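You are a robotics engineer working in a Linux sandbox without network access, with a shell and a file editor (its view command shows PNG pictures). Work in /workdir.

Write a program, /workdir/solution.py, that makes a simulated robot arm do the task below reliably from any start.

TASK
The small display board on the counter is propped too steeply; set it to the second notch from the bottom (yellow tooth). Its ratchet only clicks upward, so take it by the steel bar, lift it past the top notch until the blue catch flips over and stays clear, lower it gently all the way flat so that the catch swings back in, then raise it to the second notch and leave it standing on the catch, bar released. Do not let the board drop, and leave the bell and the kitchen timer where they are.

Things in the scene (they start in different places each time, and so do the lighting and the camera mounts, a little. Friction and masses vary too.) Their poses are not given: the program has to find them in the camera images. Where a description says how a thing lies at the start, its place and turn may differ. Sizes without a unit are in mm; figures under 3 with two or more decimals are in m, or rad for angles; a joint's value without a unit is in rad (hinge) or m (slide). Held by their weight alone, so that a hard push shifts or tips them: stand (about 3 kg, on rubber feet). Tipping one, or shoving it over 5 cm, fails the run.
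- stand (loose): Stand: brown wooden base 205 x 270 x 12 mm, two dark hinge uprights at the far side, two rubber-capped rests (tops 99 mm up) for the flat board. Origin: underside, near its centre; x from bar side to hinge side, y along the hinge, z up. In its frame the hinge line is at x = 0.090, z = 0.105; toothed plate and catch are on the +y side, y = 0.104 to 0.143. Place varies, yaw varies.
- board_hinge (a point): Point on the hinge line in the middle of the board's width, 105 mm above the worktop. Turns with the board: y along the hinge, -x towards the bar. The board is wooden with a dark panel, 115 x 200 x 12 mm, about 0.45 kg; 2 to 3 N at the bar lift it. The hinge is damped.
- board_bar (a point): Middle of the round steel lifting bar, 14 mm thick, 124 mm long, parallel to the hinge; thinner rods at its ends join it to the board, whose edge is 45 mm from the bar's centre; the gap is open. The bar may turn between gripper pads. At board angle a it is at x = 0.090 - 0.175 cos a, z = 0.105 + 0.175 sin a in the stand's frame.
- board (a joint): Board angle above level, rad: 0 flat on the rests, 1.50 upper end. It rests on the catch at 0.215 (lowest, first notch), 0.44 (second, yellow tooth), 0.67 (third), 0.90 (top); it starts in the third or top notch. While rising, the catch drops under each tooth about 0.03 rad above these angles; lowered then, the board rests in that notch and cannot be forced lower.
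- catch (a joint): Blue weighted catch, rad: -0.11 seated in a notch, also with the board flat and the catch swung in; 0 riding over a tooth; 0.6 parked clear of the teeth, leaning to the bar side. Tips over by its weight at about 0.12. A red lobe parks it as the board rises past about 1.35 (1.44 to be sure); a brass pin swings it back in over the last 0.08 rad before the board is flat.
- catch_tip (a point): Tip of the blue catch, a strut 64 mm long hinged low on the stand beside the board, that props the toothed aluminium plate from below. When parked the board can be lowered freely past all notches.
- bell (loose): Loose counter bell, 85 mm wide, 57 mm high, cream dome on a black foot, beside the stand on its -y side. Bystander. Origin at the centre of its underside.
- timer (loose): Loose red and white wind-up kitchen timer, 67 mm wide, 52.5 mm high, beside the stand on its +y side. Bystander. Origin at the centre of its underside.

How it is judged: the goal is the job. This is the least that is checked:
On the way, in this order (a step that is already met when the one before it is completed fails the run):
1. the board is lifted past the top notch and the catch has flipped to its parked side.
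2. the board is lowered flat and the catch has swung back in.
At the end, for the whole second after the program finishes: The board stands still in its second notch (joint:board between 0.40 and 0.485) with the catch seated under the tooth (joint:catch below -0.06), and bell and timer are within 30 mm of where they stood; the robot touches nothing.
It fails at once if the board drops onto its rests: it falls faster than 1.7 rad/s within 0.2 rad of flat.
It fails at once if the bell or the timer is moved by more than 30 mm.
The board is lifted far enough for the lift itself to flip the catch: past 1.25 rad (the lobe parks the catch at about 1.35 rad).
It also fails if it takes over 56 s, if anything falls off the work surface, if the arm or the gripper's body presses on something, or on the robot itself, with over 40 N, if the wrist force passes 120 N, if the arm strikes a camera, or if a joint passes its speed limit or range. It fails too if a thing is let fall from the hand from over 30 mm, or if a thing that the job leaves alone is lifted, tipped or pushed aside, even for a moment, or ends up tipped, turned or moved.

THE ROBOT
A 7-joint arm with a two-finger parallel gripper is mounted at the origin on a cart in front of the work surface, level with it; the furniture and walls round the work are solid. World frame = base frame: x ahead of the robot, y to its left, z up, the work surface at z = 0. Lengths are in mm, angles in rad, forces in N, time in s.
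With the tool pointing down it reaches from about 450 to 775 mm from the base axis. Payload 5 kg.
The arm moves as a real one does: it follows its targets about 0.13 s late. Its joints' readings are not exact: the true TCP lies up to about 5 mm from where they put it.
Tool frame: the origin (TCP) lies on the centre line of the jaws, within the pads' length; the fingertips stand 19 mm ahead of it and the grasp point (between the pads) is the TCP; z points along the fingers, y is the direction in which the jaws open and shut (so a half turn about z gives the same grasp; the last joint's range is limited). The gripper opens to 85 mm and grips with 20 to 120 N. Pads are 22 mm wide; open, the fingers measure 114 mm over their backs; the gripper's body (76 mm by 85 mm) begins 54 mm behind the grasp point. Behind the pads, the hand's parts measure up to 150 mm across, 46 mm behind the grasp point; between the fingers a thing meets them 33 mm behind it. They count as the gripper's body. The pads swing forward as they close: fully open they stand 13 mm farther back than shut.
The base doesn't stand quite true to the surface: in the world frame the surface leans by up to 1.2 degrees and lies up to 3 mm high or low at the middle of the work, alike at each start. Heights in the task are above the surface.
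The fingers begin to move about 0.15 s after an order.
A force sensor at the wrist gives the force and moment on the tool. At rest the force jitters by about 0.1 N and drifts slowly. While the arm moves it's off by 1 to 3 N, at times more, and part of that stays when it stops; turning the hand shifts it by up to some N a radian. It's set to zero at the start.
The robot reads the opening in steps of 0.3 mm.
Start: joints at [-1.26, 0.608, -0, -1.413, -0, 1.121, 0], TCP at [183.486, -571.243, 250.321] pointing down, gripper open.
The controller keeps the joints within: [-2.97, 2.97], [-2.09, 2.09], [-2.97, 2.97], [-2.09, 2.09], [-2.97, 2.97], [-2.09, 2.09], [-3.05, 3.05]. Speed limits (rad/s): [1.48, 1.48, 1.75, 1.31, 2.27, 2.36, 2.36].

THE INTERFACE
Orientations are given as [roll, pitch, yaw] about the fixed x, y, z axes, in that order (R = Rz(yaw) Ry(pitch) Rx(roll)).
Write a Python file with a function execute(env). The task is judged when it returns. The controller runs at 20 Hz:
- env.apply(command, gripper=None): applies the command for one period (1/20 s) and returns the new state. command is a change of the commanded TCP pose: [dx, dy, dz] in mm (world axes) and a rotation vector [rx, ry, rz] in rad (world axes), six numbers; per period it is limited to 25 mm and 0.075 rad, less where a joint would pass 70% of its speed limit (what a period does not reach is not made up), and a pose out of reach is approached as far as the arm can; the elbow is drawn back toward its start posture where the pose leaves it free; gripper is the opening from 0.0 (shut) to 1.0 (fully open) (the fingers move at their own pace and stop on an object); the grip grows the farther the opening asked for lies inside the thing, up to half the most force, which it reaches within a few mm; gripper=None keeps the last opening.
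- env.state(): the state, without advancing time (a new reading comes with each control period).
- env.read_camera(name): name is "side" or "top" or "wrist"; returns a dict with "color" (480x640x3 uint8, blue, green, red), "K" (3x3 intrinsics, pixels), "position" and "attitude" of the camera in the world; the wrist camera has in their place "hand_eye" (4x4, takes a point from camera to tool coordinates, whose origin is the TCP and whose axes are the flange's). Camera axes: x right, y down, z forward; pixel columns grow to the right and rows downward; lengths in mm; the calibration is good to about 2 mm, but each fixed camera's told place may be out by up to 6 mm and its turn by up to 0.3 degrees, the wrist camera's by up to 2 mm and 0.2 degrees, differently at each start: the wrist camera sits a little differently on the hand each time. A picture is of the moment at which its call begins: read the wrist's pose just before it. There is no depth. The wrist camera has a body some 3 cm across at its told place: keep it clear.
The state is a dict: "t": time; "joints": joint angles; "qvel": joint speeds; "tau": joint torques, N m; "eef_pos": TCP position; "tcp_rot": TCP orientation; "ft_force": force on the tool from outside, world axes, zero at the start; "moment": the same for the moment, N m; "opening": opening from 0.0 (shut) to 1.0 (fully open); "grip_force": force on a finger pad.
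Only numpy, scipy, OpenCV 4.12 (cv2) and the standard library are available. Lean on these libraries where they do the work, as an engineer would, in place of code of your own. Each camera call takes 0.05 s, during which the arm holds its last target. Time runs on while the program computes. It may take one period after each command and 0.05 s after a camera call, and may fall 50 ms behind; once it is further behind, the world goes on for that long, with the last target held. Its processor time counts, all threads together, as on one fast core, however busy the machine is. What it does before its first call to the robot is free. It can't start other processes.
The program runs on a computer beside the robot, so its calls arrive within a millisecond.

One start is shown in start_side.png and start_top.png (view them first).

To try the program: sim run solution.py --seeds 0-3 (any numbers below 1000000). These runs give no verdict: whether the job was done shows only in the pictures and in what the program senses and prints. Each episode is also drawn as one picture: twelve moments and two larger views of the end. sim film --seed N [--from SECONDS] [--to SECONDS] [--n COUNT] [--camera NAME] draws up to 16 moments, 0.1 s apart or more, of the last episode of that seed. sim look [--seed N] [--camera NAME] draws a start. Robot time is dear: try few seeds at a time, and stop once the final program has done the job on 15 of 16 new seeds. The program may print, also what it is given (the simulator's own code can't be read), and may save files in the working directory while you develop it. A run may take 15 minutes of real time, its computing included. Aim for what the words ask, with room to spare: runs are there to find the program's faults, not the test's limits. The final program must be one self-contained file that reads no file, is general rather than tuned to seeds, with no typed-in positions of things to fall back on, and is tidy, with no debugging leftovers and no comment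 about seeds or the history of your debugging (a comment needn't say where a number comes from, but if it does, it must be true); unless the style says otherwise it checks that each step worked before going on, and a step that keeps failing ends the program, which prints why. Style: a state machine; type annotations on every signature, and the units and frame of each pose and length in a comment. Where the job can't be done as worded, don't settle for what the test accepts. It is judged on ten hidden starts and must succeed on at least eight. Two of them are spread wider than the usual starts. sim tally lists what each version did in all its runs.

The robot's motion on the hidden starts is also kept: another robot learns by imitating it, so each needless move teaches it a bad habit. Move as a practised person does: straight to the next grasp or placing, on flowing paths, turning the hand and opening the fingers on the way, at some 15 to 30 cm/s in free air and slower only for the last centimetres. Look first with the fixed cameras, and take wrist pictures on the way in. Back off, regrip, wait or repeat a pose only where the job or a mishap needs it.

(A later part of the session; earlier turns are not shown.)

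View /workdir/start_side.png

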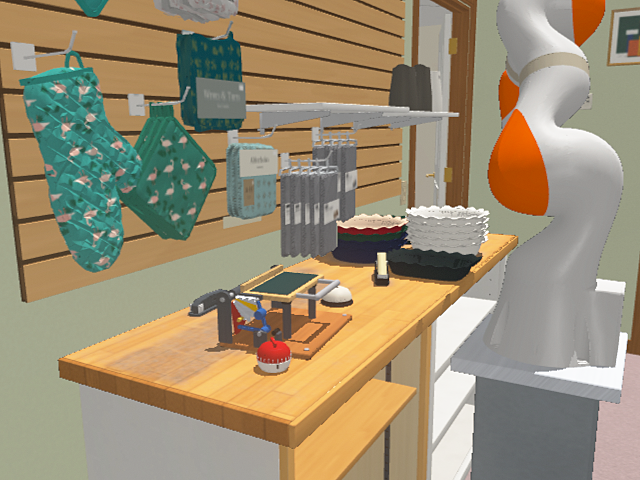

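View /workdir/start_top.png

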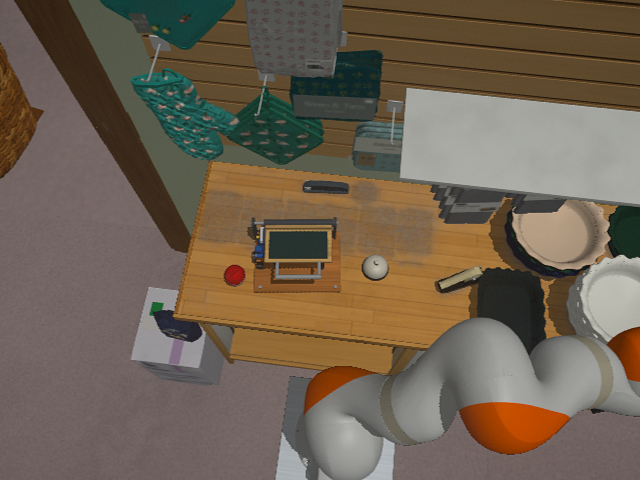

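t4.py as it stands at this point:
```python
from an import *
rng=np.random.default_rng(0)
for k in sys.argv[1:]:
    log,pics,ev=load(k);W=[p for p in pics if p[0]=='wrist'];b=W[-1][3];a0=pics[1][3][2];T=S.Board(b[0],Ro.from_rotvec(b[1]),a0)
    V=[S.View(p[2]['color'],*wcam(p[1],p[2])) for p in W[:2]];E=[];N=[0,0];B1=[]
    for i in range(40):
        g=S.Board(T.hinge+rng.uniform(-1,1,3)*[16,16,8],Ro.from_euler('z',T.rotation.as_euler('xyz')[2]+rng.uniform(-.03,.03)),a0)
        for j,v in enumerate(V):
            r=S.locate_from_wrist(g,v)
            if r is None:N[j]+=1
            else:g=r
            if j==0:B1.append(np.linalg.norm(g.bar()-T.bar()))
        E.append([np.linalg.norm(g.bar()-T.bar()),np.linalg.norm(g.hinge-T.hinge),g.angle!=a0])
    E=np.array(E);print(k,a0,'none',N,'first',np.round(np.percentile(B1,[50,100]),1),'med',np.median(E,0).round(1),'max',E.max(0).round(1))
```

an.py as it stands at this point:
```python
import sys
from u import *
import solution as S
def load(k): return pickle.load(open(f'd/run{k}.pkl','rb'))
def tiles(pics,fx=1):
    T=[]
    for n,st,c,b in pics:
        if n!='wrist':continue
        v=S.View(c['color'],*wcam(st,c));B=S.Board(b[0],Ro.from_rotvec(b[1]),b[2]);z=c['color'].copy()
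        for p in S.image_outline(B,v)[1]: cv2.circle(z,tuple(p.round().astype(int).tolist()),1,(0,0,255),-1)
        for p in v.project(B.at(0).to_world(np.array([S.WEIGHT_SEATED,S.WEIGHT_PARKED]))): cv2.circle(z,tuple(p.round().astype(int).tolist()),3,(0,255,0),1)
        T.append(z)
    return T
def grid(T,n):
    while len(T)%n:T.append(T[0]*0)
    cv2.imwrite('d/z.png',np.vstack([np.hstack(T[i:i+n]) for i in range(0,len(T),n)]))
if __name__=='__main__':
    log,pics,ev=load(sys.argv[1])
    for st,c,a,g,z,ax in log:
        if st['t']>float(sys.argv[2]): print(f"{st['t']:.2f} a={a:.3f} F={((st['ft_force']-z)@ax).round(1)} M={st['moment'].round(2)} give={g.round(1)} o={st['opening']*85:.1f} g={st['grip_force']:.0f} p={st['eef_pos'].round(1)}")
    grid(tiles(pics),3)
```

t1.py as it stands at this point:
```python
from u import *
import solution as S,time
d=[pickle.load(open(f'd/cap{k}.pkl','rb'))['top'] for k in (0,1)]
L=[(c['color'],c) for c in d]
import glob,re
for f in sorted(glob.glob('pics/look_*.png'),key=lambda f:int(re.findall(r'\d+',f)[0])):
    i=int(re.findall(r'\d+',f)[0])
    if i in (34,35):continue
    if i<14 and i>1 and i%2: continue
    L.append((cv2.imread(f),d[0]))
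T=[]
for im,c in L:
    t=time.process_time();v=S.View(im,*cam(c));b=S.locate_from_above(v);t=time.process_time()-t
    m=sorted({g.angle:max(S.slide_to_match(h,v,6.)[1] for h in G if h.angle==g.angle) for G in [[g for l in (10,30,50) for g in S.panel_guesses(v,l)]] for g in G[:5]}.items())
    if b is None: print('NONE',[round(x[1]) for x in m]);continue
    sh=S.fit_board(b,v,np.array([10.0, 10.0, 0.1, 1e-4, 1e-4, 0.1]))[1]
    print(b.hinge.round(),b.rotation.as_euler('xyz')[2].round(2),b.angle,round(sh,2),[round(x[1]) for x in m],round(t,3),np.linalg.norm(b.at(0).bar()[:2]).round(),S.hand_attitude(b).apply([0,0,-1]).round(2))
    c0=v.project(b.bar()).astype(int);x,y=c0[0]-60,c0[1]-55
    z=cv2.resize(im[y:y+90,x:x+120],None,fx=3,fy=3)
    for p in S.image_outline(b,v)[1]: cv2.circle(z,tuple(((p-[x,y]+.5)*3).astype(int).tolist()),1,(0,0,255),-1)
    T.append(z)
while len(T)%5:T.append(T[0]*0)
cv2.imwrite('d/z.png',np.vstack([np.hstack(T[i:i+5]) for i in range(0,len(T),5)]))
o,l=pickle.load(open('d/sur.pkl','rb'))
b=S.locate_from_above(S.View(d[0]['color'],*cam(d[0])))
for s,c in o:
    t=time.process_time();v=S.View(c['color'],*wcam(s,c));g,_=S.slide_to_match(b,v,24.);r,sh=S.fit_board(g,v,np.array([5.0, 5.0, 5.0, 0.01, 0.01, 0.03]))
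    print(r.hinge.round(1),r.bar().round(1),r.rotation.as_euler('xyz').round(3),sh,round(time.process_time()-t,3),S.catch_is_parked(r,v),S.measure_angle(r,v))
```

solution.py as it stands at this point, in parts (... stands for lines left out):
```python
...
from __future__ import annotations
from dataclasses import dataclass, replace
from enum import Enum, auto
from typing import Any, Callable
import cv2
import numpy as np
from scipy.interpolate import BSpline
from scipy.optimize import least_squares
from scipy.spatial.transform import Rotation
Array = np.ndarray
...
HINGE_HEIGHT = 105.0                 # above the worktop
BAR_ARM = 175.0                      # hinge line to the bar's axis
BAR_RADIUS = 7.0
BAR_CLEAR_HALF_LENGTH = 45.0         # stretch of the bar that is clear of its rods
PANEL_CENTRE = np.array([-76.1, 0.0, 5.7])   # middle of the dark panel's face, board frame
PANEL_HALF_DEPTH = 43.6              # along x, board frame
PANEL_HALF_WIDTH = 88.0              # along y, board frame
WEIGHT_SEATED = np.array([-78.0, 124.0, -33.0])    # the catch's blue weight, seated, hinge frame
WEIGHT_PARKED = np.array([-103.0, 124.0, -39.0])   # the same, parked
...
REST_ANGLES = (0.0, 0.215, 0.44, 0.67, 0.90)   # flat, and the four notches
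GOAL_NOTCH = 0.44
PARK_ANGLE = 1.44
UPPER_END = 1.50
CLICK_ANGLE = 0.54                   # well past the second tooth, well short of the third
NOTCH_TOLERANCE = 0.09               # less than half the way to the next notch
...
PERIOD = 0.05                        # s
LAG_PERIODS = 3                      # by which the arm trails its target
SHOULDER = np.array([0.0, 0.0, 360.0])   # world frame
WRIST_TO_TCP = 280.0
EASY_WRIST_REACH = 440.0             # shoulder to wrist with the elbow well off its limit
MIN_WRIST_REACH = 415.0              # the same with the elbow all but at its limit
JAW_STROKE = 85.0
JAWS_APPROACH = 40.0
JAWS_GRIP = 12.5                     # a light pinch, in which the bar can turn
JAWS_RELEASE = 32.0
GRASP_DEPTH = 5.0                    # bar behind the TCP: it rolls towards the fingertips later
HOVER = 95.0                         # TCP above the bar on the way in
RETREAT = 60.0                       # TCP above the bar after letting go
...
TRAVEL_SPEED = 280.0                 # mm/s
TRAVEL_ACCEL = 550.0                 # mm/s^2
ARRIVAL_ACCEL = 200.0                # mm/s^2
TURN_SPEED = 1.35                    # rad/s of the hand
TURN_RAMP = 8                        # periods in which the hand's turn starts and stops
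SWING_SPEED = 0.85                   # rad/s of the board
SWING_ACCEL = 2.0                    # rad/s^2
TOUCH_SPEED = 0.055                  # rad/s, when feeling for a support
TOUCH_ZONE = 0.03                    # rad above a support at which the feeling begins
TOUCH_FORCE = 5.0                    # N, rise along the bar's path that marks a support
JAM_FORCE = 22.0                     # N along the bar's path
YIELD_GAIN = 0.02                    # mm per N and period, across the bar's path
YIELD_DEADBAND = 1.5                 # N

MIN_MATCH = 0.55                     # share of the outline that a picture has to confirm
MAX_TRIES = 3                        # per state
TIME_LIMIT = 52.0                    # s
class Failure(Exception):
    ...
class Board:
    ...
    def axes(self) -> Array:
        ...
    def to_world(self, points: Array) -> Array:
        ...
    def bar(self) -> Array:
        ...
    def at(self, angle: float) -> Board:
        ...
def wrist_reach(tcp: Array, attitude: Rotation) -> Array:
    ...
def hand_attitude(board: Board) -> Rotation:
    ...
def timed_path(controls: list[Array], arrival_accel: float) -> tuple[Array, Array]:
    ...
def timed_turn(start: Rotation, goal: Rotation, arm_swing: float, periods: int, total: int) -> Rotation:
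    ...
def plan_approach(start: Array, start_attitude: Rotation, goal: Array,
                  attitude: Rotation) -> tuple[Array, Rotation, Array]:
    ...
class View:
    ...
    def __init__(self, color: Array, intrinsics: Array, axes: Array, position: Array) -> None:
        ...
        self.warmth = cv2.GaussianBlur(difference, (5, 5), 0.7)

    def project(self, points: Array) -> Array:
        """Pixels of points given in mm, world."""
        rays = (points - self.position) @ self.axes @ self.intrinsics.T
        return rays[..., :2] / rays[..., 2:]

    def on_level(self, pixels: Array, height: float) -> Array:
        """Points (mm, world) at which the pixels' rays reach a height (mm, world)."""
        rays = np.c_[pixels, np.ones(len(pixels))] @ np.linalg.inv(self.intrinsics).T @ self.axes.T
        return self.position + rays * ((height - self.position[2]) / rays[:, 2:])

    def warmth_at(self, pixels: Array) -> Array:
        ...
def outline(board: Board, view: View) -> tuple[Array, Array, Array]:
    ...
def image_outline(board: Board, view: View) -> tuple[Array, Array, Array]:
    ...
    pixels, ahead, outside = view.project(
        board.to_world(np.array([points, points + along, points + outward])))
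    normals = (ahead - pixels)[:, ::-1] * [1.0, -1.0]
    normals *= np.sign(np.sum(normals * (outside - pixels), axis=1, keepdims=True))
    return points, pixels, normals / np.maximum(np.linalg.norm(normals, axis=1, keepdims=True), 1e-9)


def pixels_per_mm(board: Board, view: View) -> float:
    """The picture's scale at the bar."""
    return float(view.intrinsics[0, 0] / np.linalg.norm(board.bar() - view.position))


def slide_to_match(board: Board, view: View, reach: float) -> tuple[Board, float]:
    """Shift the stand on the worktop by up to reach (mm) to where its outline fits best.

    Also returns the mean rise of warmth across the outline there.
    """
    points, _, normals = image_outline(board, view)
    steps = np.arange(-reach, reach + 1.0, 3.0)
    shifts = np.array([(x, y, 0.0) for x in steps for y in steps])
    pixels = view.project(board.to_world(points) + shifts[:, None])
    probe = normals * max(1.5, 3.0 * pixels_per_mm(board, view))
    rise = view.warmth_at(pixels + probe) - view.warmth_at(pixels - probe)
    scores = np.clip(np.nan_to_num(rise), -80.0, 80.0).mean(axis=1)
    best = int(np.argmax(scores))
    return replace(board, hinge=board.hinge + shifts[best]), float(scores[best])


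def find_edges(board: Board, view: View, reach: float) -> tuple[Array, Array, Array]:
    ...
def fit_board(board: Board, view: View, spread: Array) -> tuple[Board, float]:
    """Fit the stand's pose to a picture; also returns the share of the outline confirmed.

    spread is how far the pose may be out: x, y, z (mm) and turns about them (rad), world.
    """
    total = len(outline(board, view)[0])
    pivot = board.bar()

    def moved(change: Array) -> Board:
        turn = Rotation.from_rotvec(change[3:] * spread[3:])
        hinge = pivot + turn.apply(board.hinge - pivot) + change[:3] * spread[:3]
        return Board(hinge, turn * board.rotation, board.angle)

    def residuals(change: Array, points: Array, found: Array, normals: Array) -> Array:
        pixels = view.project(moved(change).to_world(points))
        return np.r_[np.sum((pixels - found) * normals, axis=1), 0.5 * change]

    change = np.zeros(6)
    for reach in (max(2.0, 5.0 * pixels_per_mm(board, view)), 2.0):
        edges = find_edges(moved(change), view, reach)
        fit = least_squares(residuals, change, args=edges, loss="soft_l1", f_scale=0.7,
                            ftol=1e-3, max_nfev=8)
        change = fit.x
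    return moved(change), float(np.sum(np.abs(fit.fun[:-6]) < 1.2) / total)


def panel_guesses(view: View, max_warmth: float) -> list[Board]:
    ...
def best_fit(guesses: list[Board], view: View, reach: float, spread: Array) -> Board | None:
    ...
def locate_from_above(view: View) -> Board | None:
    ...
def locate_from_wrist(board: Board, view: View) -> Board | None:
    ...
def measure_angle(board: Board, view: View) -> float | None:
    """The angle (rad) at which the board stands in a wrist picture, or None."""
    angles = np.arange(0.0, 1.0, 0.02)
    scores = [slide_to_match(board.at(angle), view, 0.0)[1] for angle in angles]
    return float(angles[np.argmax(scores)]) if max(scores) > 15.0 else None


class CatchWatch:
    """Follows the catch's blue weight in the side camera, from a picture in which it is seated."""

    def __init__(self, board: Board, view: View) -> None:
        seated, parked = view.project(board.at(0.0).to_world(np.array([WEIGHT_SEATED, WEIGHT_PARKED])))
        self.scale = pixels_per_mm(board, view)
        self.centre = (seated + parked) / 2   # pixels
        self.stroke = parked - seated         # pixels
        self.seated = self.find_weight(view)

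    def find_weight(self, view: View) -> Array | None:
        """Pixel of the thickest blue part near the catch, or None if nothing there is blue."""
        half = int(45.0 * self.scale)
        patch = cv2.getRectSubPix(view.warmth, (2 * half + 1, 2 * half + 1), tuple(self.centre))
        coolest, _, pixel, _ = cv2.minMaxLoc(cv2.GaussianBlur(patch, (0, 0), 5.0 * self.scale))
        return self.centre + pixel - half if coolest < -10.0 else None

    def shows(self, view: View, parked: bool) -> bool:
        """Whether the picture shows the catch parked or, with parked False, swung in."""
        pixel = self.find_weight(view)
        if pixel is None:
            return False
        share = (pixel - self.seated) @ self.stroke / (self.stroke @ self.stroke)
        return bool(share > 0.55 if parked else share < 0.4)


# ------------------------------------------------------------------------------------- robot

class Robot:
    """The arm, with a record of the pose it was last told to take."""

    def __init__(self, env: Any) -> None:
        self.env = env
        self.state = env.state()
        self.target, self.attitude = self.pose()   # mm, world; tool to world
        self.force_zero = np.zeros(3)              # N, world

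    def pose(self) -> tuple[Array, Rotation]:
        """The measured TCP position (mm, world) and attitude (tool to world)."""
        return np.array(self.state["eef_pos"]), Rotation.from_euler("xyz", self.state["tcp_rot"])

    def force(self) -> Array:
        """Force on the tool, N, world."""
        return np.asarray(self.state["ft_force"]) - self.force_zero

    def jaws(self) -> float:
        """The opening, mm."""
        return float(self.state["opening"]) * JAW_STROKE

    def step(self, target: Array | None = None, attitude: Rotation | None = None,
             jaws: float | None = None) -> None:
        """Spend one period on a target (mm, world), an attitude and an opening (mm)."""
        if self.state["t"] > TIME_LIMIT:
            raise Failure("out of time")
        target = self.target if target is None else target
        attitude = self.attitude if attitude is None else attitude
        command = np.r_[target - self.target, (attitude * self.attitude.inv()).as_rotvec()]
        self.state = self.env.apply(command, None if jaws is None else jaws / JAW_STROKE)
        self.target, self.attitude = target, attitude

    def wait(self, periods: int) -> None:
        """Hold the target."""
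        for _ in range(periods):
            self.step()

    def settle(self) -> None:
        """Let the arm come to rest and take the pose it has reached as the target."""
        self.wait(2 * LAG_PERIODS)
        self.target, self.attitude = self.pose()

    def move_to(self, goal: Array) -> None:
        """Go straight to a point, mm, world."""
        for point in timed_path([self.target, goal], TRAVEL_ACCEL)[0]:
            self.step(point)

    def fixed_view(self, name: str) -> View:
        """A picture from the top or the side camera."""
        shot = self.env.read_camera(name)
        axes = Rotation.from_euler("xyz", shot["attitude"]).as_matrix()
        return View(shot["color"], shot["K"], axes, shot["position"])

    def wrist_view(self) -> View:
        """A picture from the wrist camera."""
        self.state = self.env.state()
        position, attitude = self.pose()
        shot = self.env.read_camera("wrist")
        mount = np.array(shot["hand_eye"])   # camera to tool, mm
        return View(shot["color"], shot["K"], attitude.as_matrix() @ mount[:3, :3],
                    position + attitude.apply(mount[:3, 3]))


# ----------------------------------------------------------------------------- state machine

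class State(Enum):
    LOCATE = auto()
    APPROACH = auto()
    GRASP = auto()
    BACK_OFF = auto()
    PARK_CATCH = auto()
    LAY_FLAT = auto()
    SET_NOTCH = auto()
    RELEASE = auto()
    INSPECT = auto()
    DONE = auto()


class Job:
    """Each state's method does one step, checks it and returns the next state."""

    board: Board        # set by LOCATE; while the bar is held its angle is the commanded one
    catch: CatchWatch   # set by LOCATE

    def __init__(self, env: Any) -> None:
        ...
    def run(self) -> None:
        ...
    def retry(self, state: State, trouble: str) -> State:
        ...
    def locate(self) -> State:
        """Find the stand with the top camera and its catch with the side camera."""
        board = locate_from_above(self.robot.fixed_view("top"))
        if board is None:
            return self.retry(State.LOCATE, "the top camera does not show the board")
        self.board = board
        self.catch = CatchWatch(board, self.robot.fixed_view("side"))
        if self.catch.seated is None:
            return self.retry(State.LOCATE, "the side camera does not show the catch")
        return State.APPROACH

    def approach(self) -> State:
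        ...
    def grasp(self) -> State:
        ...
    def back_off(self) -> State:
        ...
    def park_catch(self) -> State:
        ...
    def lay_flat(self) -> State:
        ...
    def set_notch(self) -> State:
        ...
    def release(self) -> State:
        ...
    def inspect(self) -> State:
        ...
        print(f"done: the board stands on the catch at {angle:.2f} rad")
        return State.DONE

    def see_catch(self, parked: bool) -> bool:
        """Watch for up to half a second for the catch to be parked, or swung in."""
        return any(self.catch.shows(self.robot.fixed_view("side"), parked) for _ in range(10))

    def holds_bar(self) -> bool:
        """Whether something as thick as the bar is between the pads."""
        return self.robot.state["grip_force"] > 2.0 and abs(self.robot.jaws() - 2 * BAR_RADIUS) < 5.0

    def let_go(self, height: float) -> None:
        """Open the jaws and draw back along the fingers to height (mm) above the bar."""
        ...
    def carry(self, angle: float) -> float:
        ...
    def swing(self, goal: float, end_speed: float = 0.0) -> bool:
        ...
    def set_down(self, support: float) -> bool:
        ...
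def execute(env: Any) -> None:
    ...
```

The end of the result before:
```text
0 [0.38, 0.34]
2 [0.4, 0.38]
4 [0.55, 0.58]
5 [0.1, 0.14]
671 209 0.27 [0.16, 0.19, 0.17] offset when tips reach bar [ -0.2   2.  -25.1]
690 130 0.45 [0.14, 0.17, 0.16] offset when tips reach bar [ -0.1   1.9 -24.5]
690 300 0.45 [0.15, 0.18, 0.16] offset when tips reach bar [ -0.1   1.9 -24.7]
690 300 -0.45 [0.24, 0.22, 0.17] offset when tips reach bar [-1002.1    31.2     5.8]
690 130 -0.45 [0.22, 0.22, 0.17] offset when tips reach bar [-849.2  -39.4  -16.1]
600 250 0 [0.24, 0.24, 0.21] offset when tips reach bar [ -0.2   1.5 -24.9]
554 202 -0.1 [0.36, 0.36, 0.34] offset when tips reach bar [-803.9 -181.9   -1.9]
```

```bash
cd /workdir; cat solution.py wrap.txt > dev.py; sim run dev.py --seeds 100-105 | grep -v -E "locate|grasp|release|inspect|drawn"; python3 an2.py 6 7 8 9 10 11; python3 t4.py 6 7 8 9 10 11
```

View /workdir/d/z.png

```text
seed 100: ran (11.6 s)
  peaks (forces smoothed over 0.04 s; joint_speed as a share of its limit): {'wrist_N': 8.05, 'joint_speed': 0.42}
  printed:
    the catch has not flipped over; going to PARK_CATCH
    the catch has not flipped over; going to PARK_CATCH
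    the catch has not flipped over; going to PARK_CATCH
    stopped PARK_CATCH tried 3 times: the catch has not flipped over
    approach t=4.35 h=[611.1 111.7 108.4] e=[ 0.005  0.003 -0.649] a=0.900 give=[0. 0. 0.] jaws=39.9 gf=0
    park_catch t=7.10 h=[611.1 111.7 108.4] e=[ 0.005  0.003 -0.649] a=1.480 give=[ 0.6 -0.2 -1.7] jaws=13.0 gf=24
    park_catch t=8.70 h=[611.1 111.7 108.4] e=[ 0.005  0.003 -0.649] a=1.480 give=[ 0.6 -0.1 -1.6] jaws=13.0 gf=24
    park_catch t=10.30 h=[611.1 111.7 108.4] e=[ 0.005  0.003 -0.649] a=1.480 give=[ 0.5 -0.1 -1.6] jaws=13.0 gf=24
    log 11
seed 101: ran (13.9 s)
  peaks (forces smoothed over 0.04 s; joint_speed as a share of its limit): {'wrist_N': 19.37, 'joint_speed': 0.42}
  printed:
    done: the board stands on the catch at 0.44 rad
    approach t=4.55 h=[624.7 299.5 110.4] e=[ 0.002 -0.01   0.526] a=0.670 give=[0. 0. 0.] jaws=39.9 gf=0
    park_catch t=6.35 h=[624.7 299.5 110.4] e=[ 0.002 -0.01   0.526] a=1.440 give=[ 0.2  0.1 -0.2] jaws=13.0 gf=23
    lay_flat t=9.20 h=[624.7 299.5 110.4] e=[ 0.002 -0.01   0.526] a=0.000 give=[-0.3  0.   0. ] jaws=13.0 gf=26
    set_notch t=11.55 h=[624.7 299.5 110.4] e=[ 0.002 -0.01   0.526] a=0.440 give=[-0.9 -0.3  1.4] jaws=13.0 gf=23
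    log 7
seed 102: ran (14.0 s)
  peaks (forces smoothed over 0.04 s; joint_speed as a share of its limit): {'wrist_N': 22.2, 'joint_speed': 0.41}
  printed:
    done: the board stands on the catch at 0.44 rad
    approach t=4.60 h=[615.9 266.1 107.1] e=[ 0.002 -0.019  0.275] a=0.900 give=[0. 0. 0.] jaws=39.9 gf=0
    park_catch t=6.10 h=[615.9 266.1 107.1] e=[ 0.002 -0.019  0.275] a=1.440 give=[ 0.7  0.2 -2.3] jaws=13.0 gf=25
    lay_flat t=9.30 h=[615.9 266.1 107.1] e=[ 0.002 -0.019  0.275] a=0.000 give=[-0.1  0.5 -5.5] jaws=13.0 gf=30
    set_notch t=11.65 h=[615.9 266.1 107.1] e=[ 0.002 -0.019  0.275] a=0.440 give=[-0.1  0.5 -4.4] jaws=13.0 gf=27
    log 6
seed 103: ran (14.95 s)
  peaks (forces smoothed over 0.04 s; joint_speed as a share of its limit): {'wrist_N': 15.92, 'joint_speed': 0.45}
  printed:
    done: the board stands on the catch at 0.46 rad
    approach t=3.90 h=[531.3  35.9 109.6] e=[-0.007 -0.008 -0.2  ] a=0.000 give=[0. 0. 0.] jaws=39.9 gf=0
    park_catch t=6.50 h=[531.3  35.9 109.6] e=[-0.007 -0.008 -0.2  ] a=1.440 give=[ 1.7 -1.3  3.2] jaws=13.0 gf=22
    lay_flat t=10.00 h=[531.3  35.9 109.6] e=[-0.007 -0.008 -0.2  ] a=0.000 give=[-1.3  0.4 -2.7] jaws=13.0 gf=28
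    set_notch t=12.60 h=[531.3  35.9 109.6] e=[-0.007 -0.008 -0.2  ] a=0.440 give=[-1.3 -0.  -3.6] jaws=13.0 gf=26
    log 8
seed 104: ran (13.75 s)
  peaks (forces smoothed over 0.04 s; joint_speed as a share of its limit): {'wrist_N': 20.07, 'joint_speed': 0.42}
  printed:
    done: the board stands on the catch at 0.44 rad
    approach t=4.45 h=[629.4 134.4 110. ] e=[ 0.    -0.018 -0.5  ] a=0.900 give=[0. 0. 0.] jaws=39.9 gf=0
    park_catch t=5.95 h=[629.4 134.4 110. ] e=[ 0.    -0.018 -0.5  ] a=1.440 give=[ 0.6 -0.3 -2.1] jaws=13.0 gf=24
    lay_flat t=9.05 h=[629.4 134.4 110. ] e=[ 0.    -0.018 -0.5  ] a=0.000 give=[ 0.1 -0.1 -4.6] jaws=13.0 gf=29
    set_notch t=11.40 h=[629.4 134.4 110. ] e=[ 0.    -0.018 -0.5  ] a=0.440 give=[ 0.1  0.1 -3.5] jaws=13.0 gf=26
    log 9
seed 105: ran (14.6 s)
  peaks (forces smoothed over 0.04 s; joint_speed as a share of its limit): {'wrist_N': 19.77, 'joint_speed': 0.4}
  printed:
    done: the board stands on the catch at 0.44 rad
    approach t=4.70 h=[636.9 260.2 109.9] e=[ 0.005 -0.005 -0.015] a=0.670 give=[0. 0. 0.] jaws=39.9 gf=0
    park_catch t=6.50 h=[636.9 260.2 109.9] e=[ 0.005 -0.005 -0.015] a=1.440 give=[ 0.3 -0.  -0.9] jaws=13.0 gf=23
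    lay_flat t=9.85 h=[636.9 260.2 109.9] e=[ 0.005 -0.005 -0.015] a=0.000 give=[-0.1  0.  -5.7] jaws=13.0 gf=28
    set_notch t=12.25 h=[636.9 260.2 109.9] e=[ 0.005 -0.005 -0.015] a=0.440 give=[-1.2  0.2 -4.8] jaws=13.0 gf=26
    log 10
6 run
6 catch [(0.05, 0.0, -63), (6.05, 1.01, -61), (9.25, 0.0, -68), (12.65, -0.07, -64)] |stroke| 13.2 
   rad 13 ax 4 flatpk 24 run 1.5 grip 24-30 q4 -2.03 q6 1.12 lean -0.24
7 catch [(0.05, 0.0, -75), (6.3, 1.12, -63), (9.15, 0.0, -80), (12.55, 0.0, -80)] |stroke| 13.7 
   rad 10 ax 3 flatpk 22 run 1.0 grip 22-26 q4 -2.00 q6 1.12 lean -0.28
8 catch [(0.05, 0.0, -98), (6.45, 1.03, -95), (9.95, 0.0, -100), (13.6, -0.09, -107)] |stroke| 10.0 
   rad 12 ax 5 flatpk 19 run 8.3 grip 22-28 q4 -2.01 q6 1.43 lean 0.28
9 catch [(0.05, 0.0, -90), (5.9, 0.85, -99), (9.0, 0.1, -95), (12.4, 0.0, -99)] |stroke| 7.6 
   rad 11 ax 3 flatpk 22 run 0.2 grip 23-29 q4 -2.00 q6 1.12 lean -0.30
10 catch [(0.05, 0.0, -85), (6.45, 1.05, -81), (9.8, 0.04, -89), (13.25, 0.0, -99)] |stroke| 11.5 
   rad 10 ax 2 flatpk 21 run 0.7 grip 23-28 q4 -2.00 q6 1.12 lean -0.30
6 0.9 none [0, 0] first [1.6 1.9] med [0.1 0.1 0. ] max [0.4 0.3 0. ]
7 0.67 none [0, 0] first [0.2 0.4] med [0.1 0.1 0. ] max [0.2 0.2 0. ]
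8 0.0 none [0, 40] first [0.1 1.5] med [0.1 0.1 0. ] max [1.5 1.5 0. ]
9 0.9 none [0, 0] first [0.4 0.7] med [0.2 0.1 0. ] max [0.4 0.4 0. ]
10 0.67 none [0, 0] first [1.2 1.5] med [0.1 0.  0. ] max [0.1 0.1 0. ]
11 0.9 none [0, 0] first [0.4 0.8] med [2.5 2.2 0. ] max [2.9 2.6 0. ]
Traceback (most recent call last):
  File "/workdir/an2.py", line 13, in <module>
    t={e[0]:e[1] for e in ev};F=np.array([[st['t'],*((st['ft_force']-z)@ax),st['grip_force'],a] for st,c,a,g,z,ax in log]);h=F[(F[:,0]>t['grasp'])&(F[:,0]<=t['set_notch'])]
                                                                                                                                                            ~^^^^^^^^^^^^^
KeyError: 'set_notch'
```

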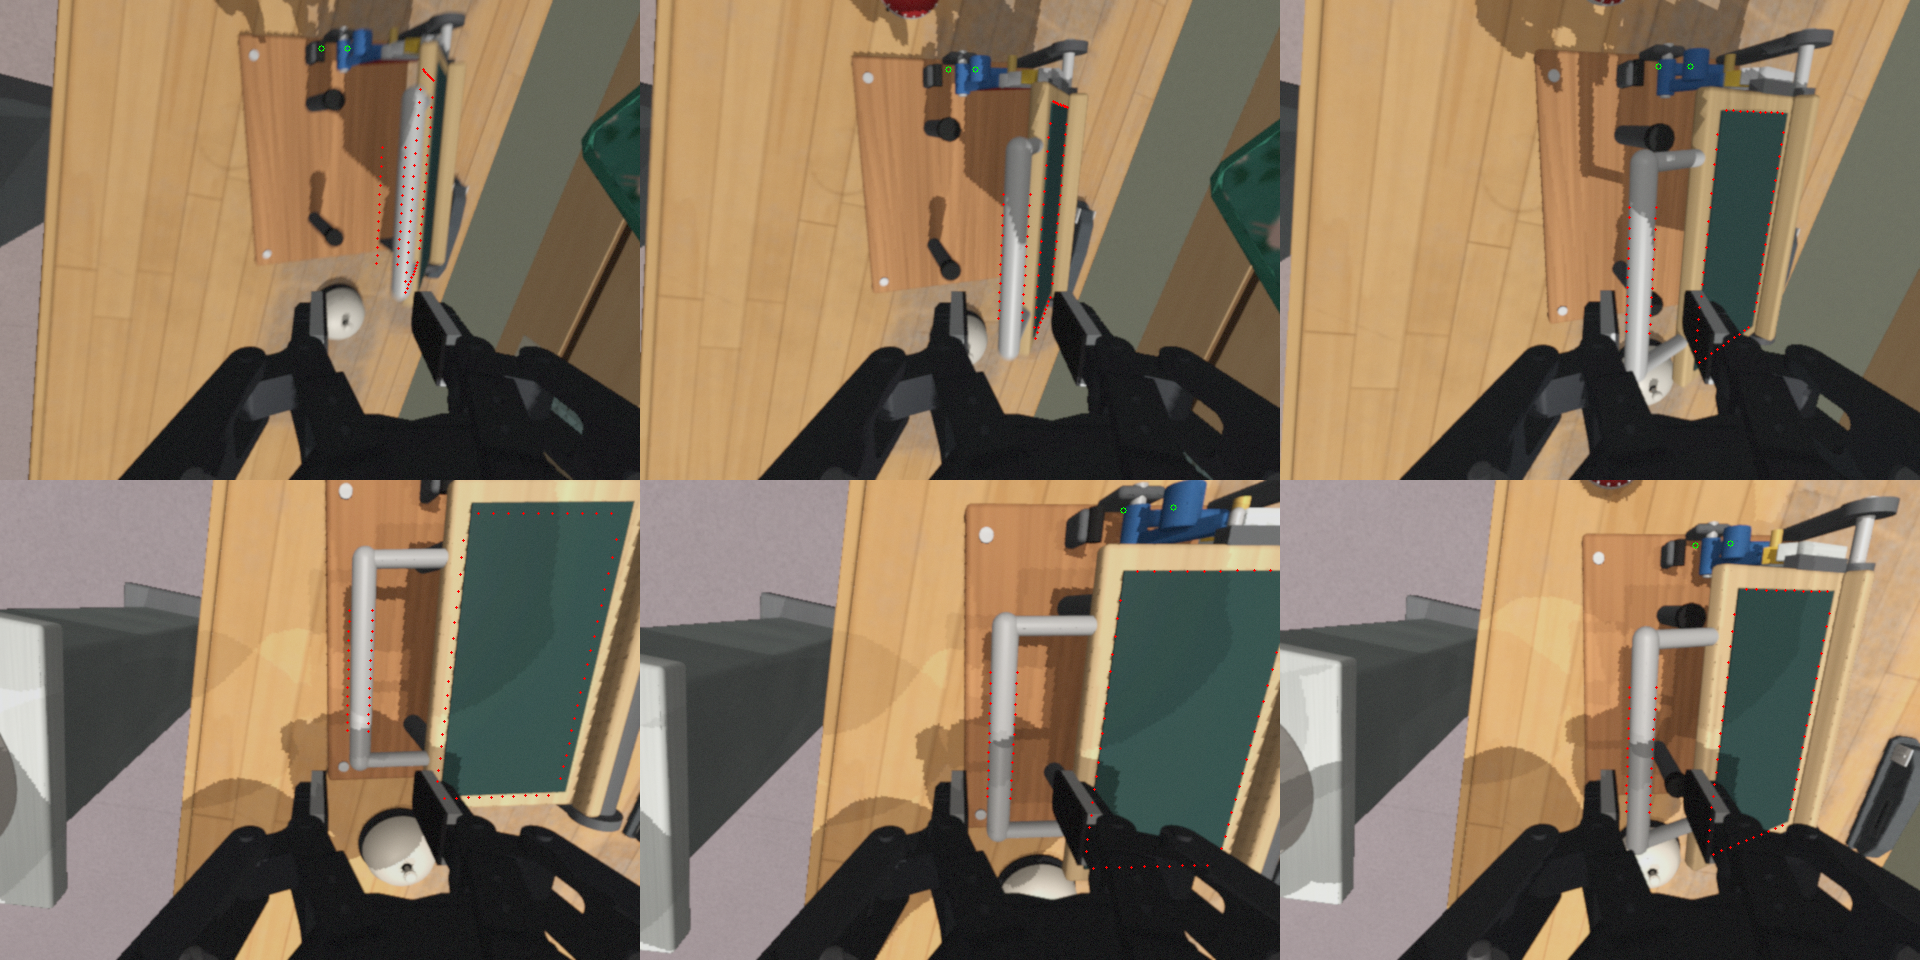

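```bash
cd /workdir; python3 -c "
from an import *
log,pics,ev=load(11);sd=[p for p in pics if p[0]=='side'];b=sd[0][3];B=S.Board(b[0],Ro.from_rotvec(b[1]),b[2])
V=[S.View(p[2]['color'],*cam(p[2])) for p in sd];w=S.CatchWatch(B,V[0]);print(w.stroke,w.seated,[w.find_weight(v)-w.seated for v in V[1::10]])
x,y=(w.centre-[53,45]).astype(int)
T=[cv2.resize(v.color[y:y+80,x:x+106],(640,480),interpolation=cv2.INTER_CUBIC) for v in (V[0],V[5])]
grid(T+tiles(pics)[1:]+tiles(load(8)[1]),3)"; python3 an.py 8 8.4 | head -50 | cut -c1-120 >d/o; cat d/o;  python3 -c "
from an import *
log,pics,ev=load(11);sd=[p for p in pics if p[0]=='side'];b=sd[0][3];B=S.Board(b[0],Ro.from_rotvec(b[1]),b[2])
V=[S.View(p[2]['color'],*cam(p[2])) for p in sd];w=S.CatchWatch(B,V[0])
x,y=(w.centre-[53,45]).astype(int)
T=[cv2.resize(v.color[y:y+80,x:x+106],(640,480),interpolation=cv2.INTER_CUBIC) for v in (V[0],V[5])]
grid(T+tiles(pics)[1:]+tiles(load(8)[1]),3)"; sim film --seed 103 --from 2.5 --to 8 --n 6 --camera top
```

View /workdir/d/z.png

```text
[3.09951471 5.57486717] [230.1485549  286.67490221] [array([-2.,  4.]), array([-2.,  4.]), array([-2.,  4.]), array([-2.,  4.]), array([-2.,  4.]), array([-2.,  4.])]
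8.45 a=0.041 F=[-9.9  4.3  0.8] M=[ 1.13  1.13 -0.26] give=[-0.2 -0.1  3.5] o=13.0 g=26 p=[360.1  70.6 126.8]
8.50 a=0.033 F=[-8.3  4.   1. ] M=[ 0.95  0.86 -0.23] give=[-0.3 -0.   3.5] o=13.0 g=26 p=[359.7  70.7 123.3]
8.55 a=0.030 F=[-7.2  4.5 -0.2] M=[ 0.88  0.53 -0.22] give=[-0.4  0.1  3.5] o=13.0 g=26 p=[359.4  70.8 120.6]
8.60 a=0.027 F=[-6.1  3.5  0.3] M=[ 0.74  0.39 -0.18] give=[-0.5  0.1  3.5] o=13.0 g=26 p=[359.2  70.9 118.8]
8.65 a=0.025 F=[-5.2  2.7 -0.2] M=[ 0.55  0.26 -0.12] give=[-0.6  0.2  3.5] o=13.0 g=26 p=[359.1  70.9 117.7]
8.70 a=0.022 F=[-5.   2.4  0.2] M=[ 0.46  0.23 -0.09] give=[-0.7  0.2  3.5] o=13.0 g=26 p=[359.   71.  116.9]
8.75 a=0.019 F=[-4.2  1.6  0.4] M=[ 0.33  0.14 -0.06] give=[-0.8  0.3  3.5] o=13.0 g=26 p=[359.   71.  116.3]
8.80 a=0.016 F=[-3.7  1.7  0.2] M=[ 0.25  0.05 -0.04] give=[-0.8  0.3  3.5] o=13.0 g=26 p=[358.9  71.  115.7]
8.85 a=0.014 F=[-3.4  1.3  0.5] M=[ 0.2  -0.03 -0.02] give=[-0.9  0.3  3.5] o=13.0 g=26 p=[358.9  71.  115.2]
8.90 a=0.011 F=[-3.2  1.2  0.9] M=[ 0.14 -0.08 -0.03] give=[-0.9  0.3  3.5] o=13.0 g=26 p=[358.9  71.  114.7]
8.95 a=0.008 F=[-3.7  1.   0.5] M=[ 0.22  0.03 -0.04] give=[-0.9  0.3  3.5] o=13.0 g=26 p=[358.8  71.1 114.2]
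9.00 a=0.005 F=[-3.1  1.   0.9] M=[ 0.18 -0.07 -0.03] give=[-1.   0.3  3.5] o=13.0 g=26 p=[358.8  71.1 113.7]
9.05 a=0.003 F=[-2.6  1.4  0.8] M=[ 0.19 -0.1  -0.03] give=[-1.   0.3  3.5] o=13.0 g=26 p=[358.7  71.1 113.3]
9.10 a=-0.000 F=[-2.7  1.3  0.7] M=[ 0.18 -0.14 -0.03] give=[-1.   0.3  3.5] o=13.0 g=26 p=[358.7  71.1 112.8]
9.15 a=-0.003 F=[-3.   1.2  0.4] M=[ 0.19 -0.15 -0.03] give=[-1.   0.3  3.5] o=13.0 g=26 p=[358.7  71.1 112.3]
9.20 a=-0.006 F=[-2.7  1.3  0.4] M=[ 0.18 -0.18 -0.04] give=[-1.1  0.3  3.5] o=13.0 g=26 p=[358.7  71.1 111.8]
9.25 a=-0.009 F=[-2.7  2.   0.3] M=[ 0.27 -0.07 -0.04] give=[-1.1  0.3  3.5] o=13.0 g=26 p=[358.6  71.1 111.3]
9.30 a=-0.011 F=[-3.   1.6  0.5] M=[ 0.26 -0.1  -0.04] give=[-1.1  0.4  3.5] o=13.0 g=26 p=[358.6  71.1 110.9]
9.35 a=-0.014 F=[-3.1  1.7  0.1] M=[ 0.25 -0.1  -0.04] give=[-1.1  0.4  3.5] o=13.0 g=26 p=[358.6  71.1 110.4]
9.40 a=-0.017 F=[-3.3  1.8  0.2] M=[ 0.26 -0.12 -0.04] give=[-1.2  0.4  3.5] o=13.0 g=26 p=[358.6  71.1 109.9]
9.45 a=-0.019 F=[-3.3  1.7  0.2] M=[ 0.24 -0.12 -0.02] give=[-1.2  0.4  3.5] o=13.0 g=26 p=[358.6  71.1 109.4]
9.50 a=-0.022 F=[-3.   1.6  0.4] M=[ 0.24 -0.16 -0.03] give=[-1.2  0.4  3.5] o=13.0 g=26 p=[358.6  71.1 108.9]
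9.55 a=-0.025 F=[-3.1  1.8 -0.3] M=[ 0.28 -0.11 -0.03] give=[-1.3  0.4  3.5] o=13.0 g=26 p=[358.5  71.1 108.4]
9.60 a=-0.028 F=[-3.6  1.9 -0.2] M=[ 0.28 -0.11 -0.03] give=[-1.3  0.4  3.5] o=13.0 g=26 p=[358.5  71.1 108. ]
9.65 a=-0.030 F=[-3.   1.8  0.2] M=[ 0.26 -0.14 -0.04] give=[-1.3  0.4  3.5] o=13.0 g=26 p=[358.5  71.1 107.5]
9.70 a=-0.033 F=[-2.8  1.9  0.8] M=[ 0.24 -0.17 -0.03] give=[-1.4  0.4  3.5] o=13.0 g=26 p=[358.5  71.1 107. ]
9.75 a=-0.036 F=[-2.7  1.4  1. ] M=[ 0.22 -0.2  -0.02] give=[-1.4  0.5  3.5] o=13.0 g=26 p=[358.5  71.1 106.5]
9.80 a=-0.039 F=[-3.2  1.1  1. ] M=[ 0.19 -0.2  -0.04] give=[-1.4  0.5  3.5] o=13.0 g=26 p=[358.5  71.1 106. ]
9.85 a=-0.042 F=[-3.1  1.5  0.4] M=[ 0.25 -0.14 -0.04] give=[-1.5  0.5  3.5] o=13.0 g=26 p=[358.4  71.1 105.5]
9.90 a=-0.044 F=[-2.7  1.2 11.2] M=[ 0.33  0.52 -0.04] give=[-1.5  0.5  3.5] o=13.0 g=27 p=[358.4  71.2 105.1]
9.95 a=-0.036 F=[-3.   1.  19.4] M=[ 0.41  1.15 -0.03] give=[-1.5  0.5  3.5] o=13.0 g=28 p=[358.4  71.2 104.8]
10.05 a=0.005 F=[-3.   0.8  3.2] M=[ 0.23  0.15 -0.03] give=[-1.4  0.4 -2.7] o=13.0 g=26 p=[358.4  71.2 105.2]
10.10 a=0.015 F=[-2.2  1.3 -1.3] M=[ 0.22 -0.2  -0.03] give=[-1.4  0.4 -2.6] o=13.0 g=26 p=[358.4  71.2 105.6]
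10.15 a=0.030 F=[-1.5  1.6 -1.3] M=[ 0.2  -0.29 -0.03] give=[-1.4  0.4 -2.5] o=13.0 g=26 p=[358.3  71.2 106.5]
10.20 a=0.050 F=[-1.8  1.1 -2.1] M=[ 0.17 -0.28 -0.03] give=[-1.3  0.4 -2.4] o=13.0 g=26 p=[358.3  71.2 108.1]
10.25 a=0.075 F=[-1.2  0.9 -3.2] M=[ 0.15 -0.24 -0.01] give=[-1.3  0.4 -2.2] o=13.0 g=26 p=[358.4  71.2 110.6]
10.30 a=0.105 F=[-0.5  0.7 -3.7] M=[ 0.12 -0.17  0.01] give=[-1.2  0.4 -2. ] o=13.0 g=26 p=[358.5  71.1 113.9]
10.35 a=0.140 F=[-0.3  0.4 -4.9] M=[ 0.08 -0.04  0.03] give=[-1.2  0.4 -1.8] o=13.0 g=26 p=[358.8  71.1 118.1]
10.40 a=0.180 F=[ 0.6 -0.7 -5.7] M=[-0.12 -0.27  0.08] give=[-1.1  0.4 -1.5] o=13.0 g=26 p=[359.2  71.  123.2]
10.45 a=0.223 F=[ 0.4 -2.1 -5. ] M=[-0.3  -0.25  0.12] give=[-1.   0.3 -1.3] o=13.0 g=26 p=[360.   70.9 129.1]
10.50 a=0.265 F=[ 1.5 -1.8 -5.7] M=[-0.4  -0.15  0.17] give=[-0.9  0.3 -1. ] o=13.0 g=26 p=[361.1  70.7 135.8]
10.55 a=0.307 F=[ 1.8 -2.7 -4.6] M=[-0.65 -0.11  0.23] give=[-0.9  0.3 -0.7] o=13.0 g=25 p=[362.5  70.4 142.9]
10.60 a=0.350 F=[ 1.5 -4.  -4.4] M=[-0.83 -0.31  0.29] give=[-0.8  0.3 -0.4] o=13.0 g=25 p=[364.2  70.1 150.2]
10.65 a=0.391 F=[ 2.2 -4.4 -3.5] M=[-0.94 -0.3   0.35] give=[-0.7  0.2 -0.1] o=13.0 g=25 p=[366.2  69.7 157.5]
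10.70 a=0.427 F=[ 3.6 -4.9 -4.2] M=[-1.03 -0.4   0.37] give=[-0.6  0.1  0.1] o=13.0 g=25 p=[368.5  69.2 164.7]
10.75 a=0.458 F=[ 5.3 -4.8 -4.4] M=[-1.15 -0.7   0.38] give=[-0.5  0.   0.3] o=13.0 g=25 p=[371.   68.7 171.6]
10.80 a=0.484 F=[ 6.2 -4.2 -3.9] M=[-1.09 -0.96  0.31] give=[-0.4 -0.   0.4] o=13.0 g=25 p=[373.5  68.2 177.7]
10.85 a=0.505 F=[ 9.4 -4.4 -2.8] M=[-1.15 -1.5   0.28] give=[-0.3 -0.1  0.5] o=13.0 g=25 p=[375.9  67.8 183.1]
10.90 a=0.522 F=[ 9.8 -3.3 -2.5] M=[-0.9  -1.57  0.19] give=[-0.2 -0.2  0.6] o=13.0 g=25 p=[378.1  67.3 187.7]
10.95 a=0.533 F=[ 9.7 -2.4 -2.9] M=[-0.77 -1.64  0.17] give=[-0.  -0.3  0.6] o=13.0 g=25 p=[380.   66.9 191.3]
picture: /workdir/pics/part_1_103.png
Exception ignored on flushing sys.stdout:
BrokenPipeError: [Errno 32] Broken pipe
```

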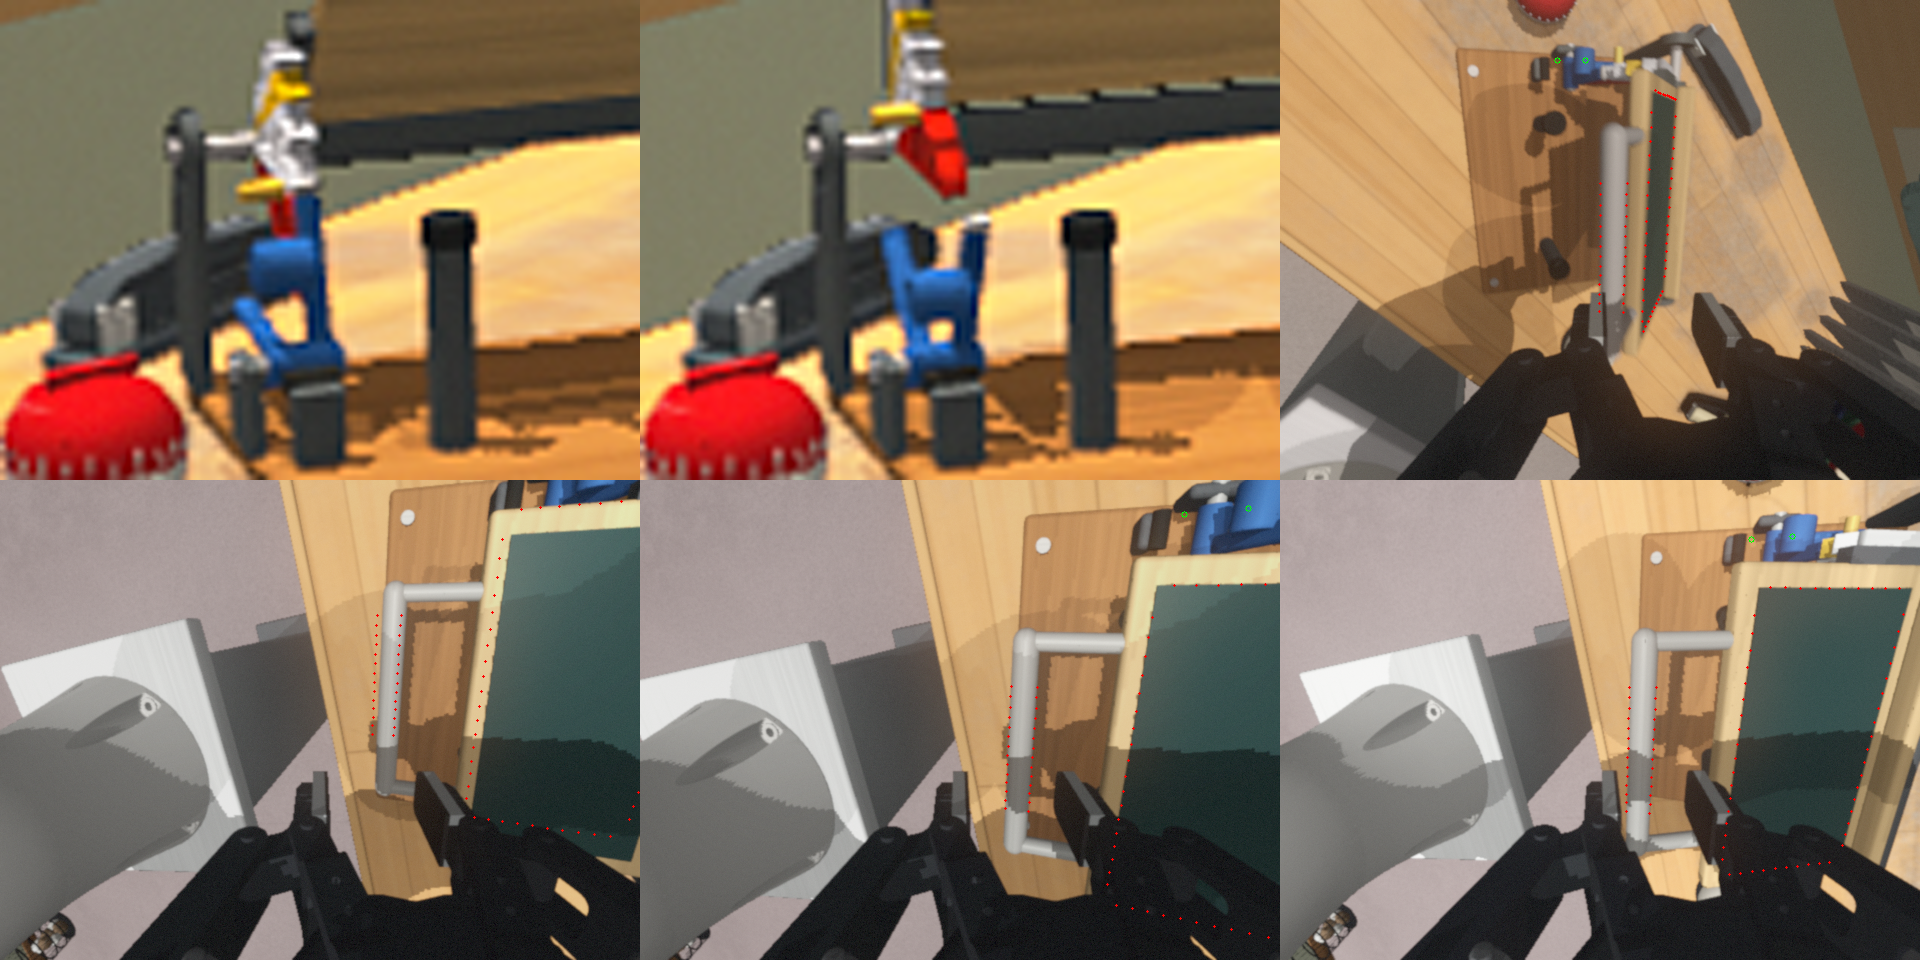

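View /workdir/pics/part_1_103.png

```bash
cd /workdir; python3 - <<'E'
s=open('solution.py').read()
def rep(a,b):
    global s
    assert a in s,a
    s=s.replace(a,b)
def between(a,b,new):
    global s
    i=s.index(a);j=s.index(b,i);s=s[:i]+new+s[j:]
between("class CatchWatch","# -------------------------------------------------------------------------------------",'''def catch_travel(board: Board, view: View) -> float | None:
    """Where the catch's blue weight is seen, from 0 seated to 1 parked; None if it is not seen."""
    places = board.at(0.0).to_world(np.array([WEIGHT_SEATED, WEIGHT_PARKED]))
    seated, parked = view.project(places)
    if not view.contains(np.array([seated, parked])).all():
        return None
    scale = view.pixels_per_mm(places[0])
    centre, half = (seated + parked) / 2, int(45.0 * scale)
    patch = cv2.getRectSubPix(view.warmth, (2 * half + 1, 2 * half + 1), tuple(centre))
    # The weight is the thickest blue part, so it stays the coolest spot under a blur.
    coolest, _, pixel, _ = cv2.minMaxLoc(cv2.GaussianBlur(patch, (0, 0), 5.0 * scale))
    if coolest > -10.0:
        return None
    stroke = parked - seated
    return float((centre + pixel - half - seated) @ stroke / (stroke @ stroke))


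''')
between("def pixels_per_mm","def slide_to_match","")
rep("pixels_per_mm(board, view)","view.pixels_per_mm(board.bar())")
rep('''    def on_level(''','''    def contains(self, pixels: Array) -> Array:
        """Which of the pixels lie in the picture."""
        return np.all((pixels >= 0) & (pixels < self.warmth.shape[::-1]), axis=-1)

    def pixels_per_mm(self, point: Array) -> float:
        """The picture's scale at a point, mm, world."""
        return float(self.intrinsics[0, 0] / np.linalg.norm(point - self.position))

    def on_level(''')
rep("    total = len(outline(board, view)[0])\n","    in_frame = view.contains(image_outline(board, view)[1])\n    total = max(in_frame.sum(), 0.7 * len(in_frame))\n")
rep("    catch: CatchWatch   # set by LOCATE\n","    side_bias: float    # set by LOCATE: the catch's travel as the side camera sees it when seated\n")
rep('''        self.board = board
        self.catch = CatchWatch(board, self.robot.fixed_view("side"))
        if self.catch.seated is None:
            return self.retry(State.LOCATE, "the side camera does not show the catch")
''','''        travel = catch_travel(board, self.robot.fixed_view("side"))
        if travel is None:
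            return self.retry(State.LOCATE, "the side camera does not show the catch")
        self.board, self.side_bias = board, travel
''')
between('''        """Watch for up to half''',"    def holds_bar",'''        """Watch briefly for the catch to be parked or, with parked False, swung in."""
        for _ in range(8):
            travel = catch_travel(self.board, self.robot.wrist_view())
            if travel is None:   # low down, the catch can lie outside the wrist picture
                travel = catch_travel(self.board, self.robot.fixed_view("side"))
                travel = None if travel is None else travel - self.side_bias
            if travel is not None and (travel > 0.6 if parked else travel < 0.4):
                return True
        return False

''')
rep("TOUCH_ZONE = 0.03 ","TOUCH_ZONE = 0.02 ")
open('solution.py','w').write(s)
E
cat > t6.py <<'E'
from an import *
A=np.zeros((3,3));bb=np.zeros(3)
for k in range(12):
    log,pics,ev=load(k);W=[p for p in pics if p[0]=='wrist'];b=W[-1][3];B=S.Board(b[0],Ro.from_rotvec(b[1]),0.);o=[]
    if k==1:continue
    for p in W:
        v=S.View(p[2]['color'],*wcam(p[1],p[2]));t=S.catch_travel(B,v);o.append((round(p[3][2],2),t and round(t,2)))
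        if t is not None and t<.5:
            c=B.to_world(S.WEIGHT_SEATED);sc=v.pixels_per_mm(c);px=cv2.minMaxLoc(cv2.GaussianBlur(v.warmth[:200],(0,0),5*sc))[2]
            if px[1]>10 and np.linalg.norm(px-v.project(c))<30:
                P,d=ray(wcam(p[1],p[2]),px);P=(P-B.hinge)@B.axes();d=d@B.axes();M=np.eye(3)-np.outer(d,d);A+=M;bb+=M@P
    print(k,o)
print(np.linalg.solve(A,bb))
E
python3 t6.py; python3 t4.py 5 8 11; sed -i 's/,S.catch_is_parked(r,v)//; s/,S.hand_attitude(b).apply(\[0,0,-1\]).round(2)//' t1.py; OMP_NUM_THREADS=1 python3 t1.py | tail -12
```

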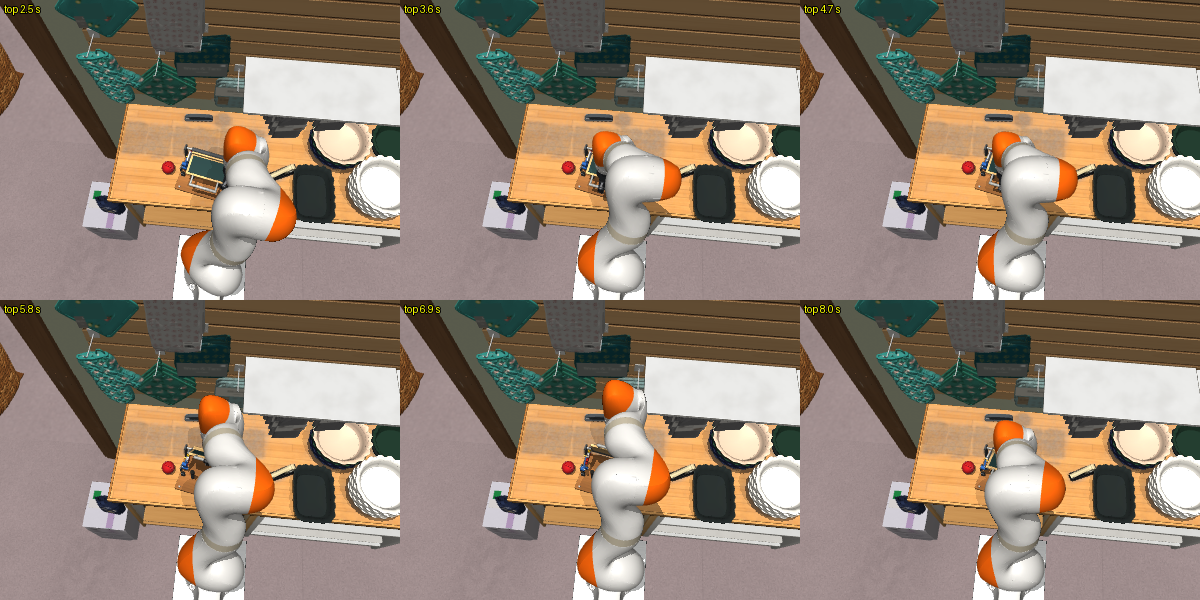

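```text
0 [(0.9, -0.11), (0.9, -0.13), (np.float64(1.44), 0.97), (np.float64(-0.01), -0.61), (np.float64(0.43), -0.17)]
2 [(0.9, -0.08), (0.9, -0.08), (np.float64(0.4), -0.13)]
3 [(0.0, None), (0.0, -0.29), (0.44, -0.21)]
4 [(0.67, -0.28), (0.67, -0.12), (0.44, -0.15)]
5 [(0.9, -0.05), (0.9, 0.02), (0.44, -0.19)]
6 [(0.9, -0.11), (0.9, -0.16), (0.44, -0.24)]
7 [(0.67, -0.19), (0.67, -0.18), (0.44, -0.25)]
8 [(0.0, None), (0.0, -0.56), (0.44, -0.22)]
9 [(0.9, -0.09), (0.9, -0.11), (0.44, -0.19)]
10 [(0.67, -0.17), (0.67, -0.21), (0.44, -0.23)]
11 [(0.9, 0.03), (0.9, -0.0)]
[-77.97620784 122.00449725 -21.62592125]
5 0.9 none [0, 0] first [ 8.2 29. ] med [0.2 0.2 0. ] max [0.5 0.5 0. ]
8 0.0 none [0, 0] first [0.1 0.7] med [0.3 0.3 0. ] max [0.4 0.7 0. ]
11 0.9 none [0, 0] first [0.4 0.8] med [2.5 2.3 0. ] max [2.8 2.5 0. ]
[611. 138. 105.] -0.32 0.67 0.99 [12, 17, 26, 72, 32] 0.065 484.0
[567. 330. 105.] 0.34 0.9 0.86 [13, 12, 10, 17, 68] 0.05 485.0
[522.  81. 105.] 0.18 0.9 0.94 [11, 12, 10, 16, 50] 0.047 353.0
[561.  59. 105.] -0.21 0.9 1.0 [16, 11, 8, 12, 68] 0.043 401.0
[560. 180. 105.] 0.24 0.67 1.0 [16, 23, 30, 77, 25] 0.052 414.0
[632.  93. 105.] -0.07 0.9 1.0 [24, 21, 9, 12, 72] 0.042 469.0
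[592.  94. 105.] -0.31 0.67 0.99 [10, 20, 30, 78, 21] 0.06 450.0
[554.1 202.2 109.9] [444.5 212.8 245.9] [ 0.004 -0.009 -0.102] 0.9411764705882353 0.012 0.9
[554.  201.9 110.1] [444.6 213.1 246.2] [-0.    -0.009 -0.102] 0.9404761904761905 0.012 0.9
[554.8 202.2 109.1] [445.  213.3 244.9] [ 0.    -0.012 -0.101] 0.7857142857142857 0.012 0.9
[554.2 201.8 110.1] [444.2 213.  245.7] [ 0.001 -0.013 -0.103] 0.9523809523809523 0.011 0.9
[554.4 201.9 109.5] [444.6 212.9 245.3] [ 0.002 -0.011 -0.102] 0.9605263157894737 0.011 0.9
```

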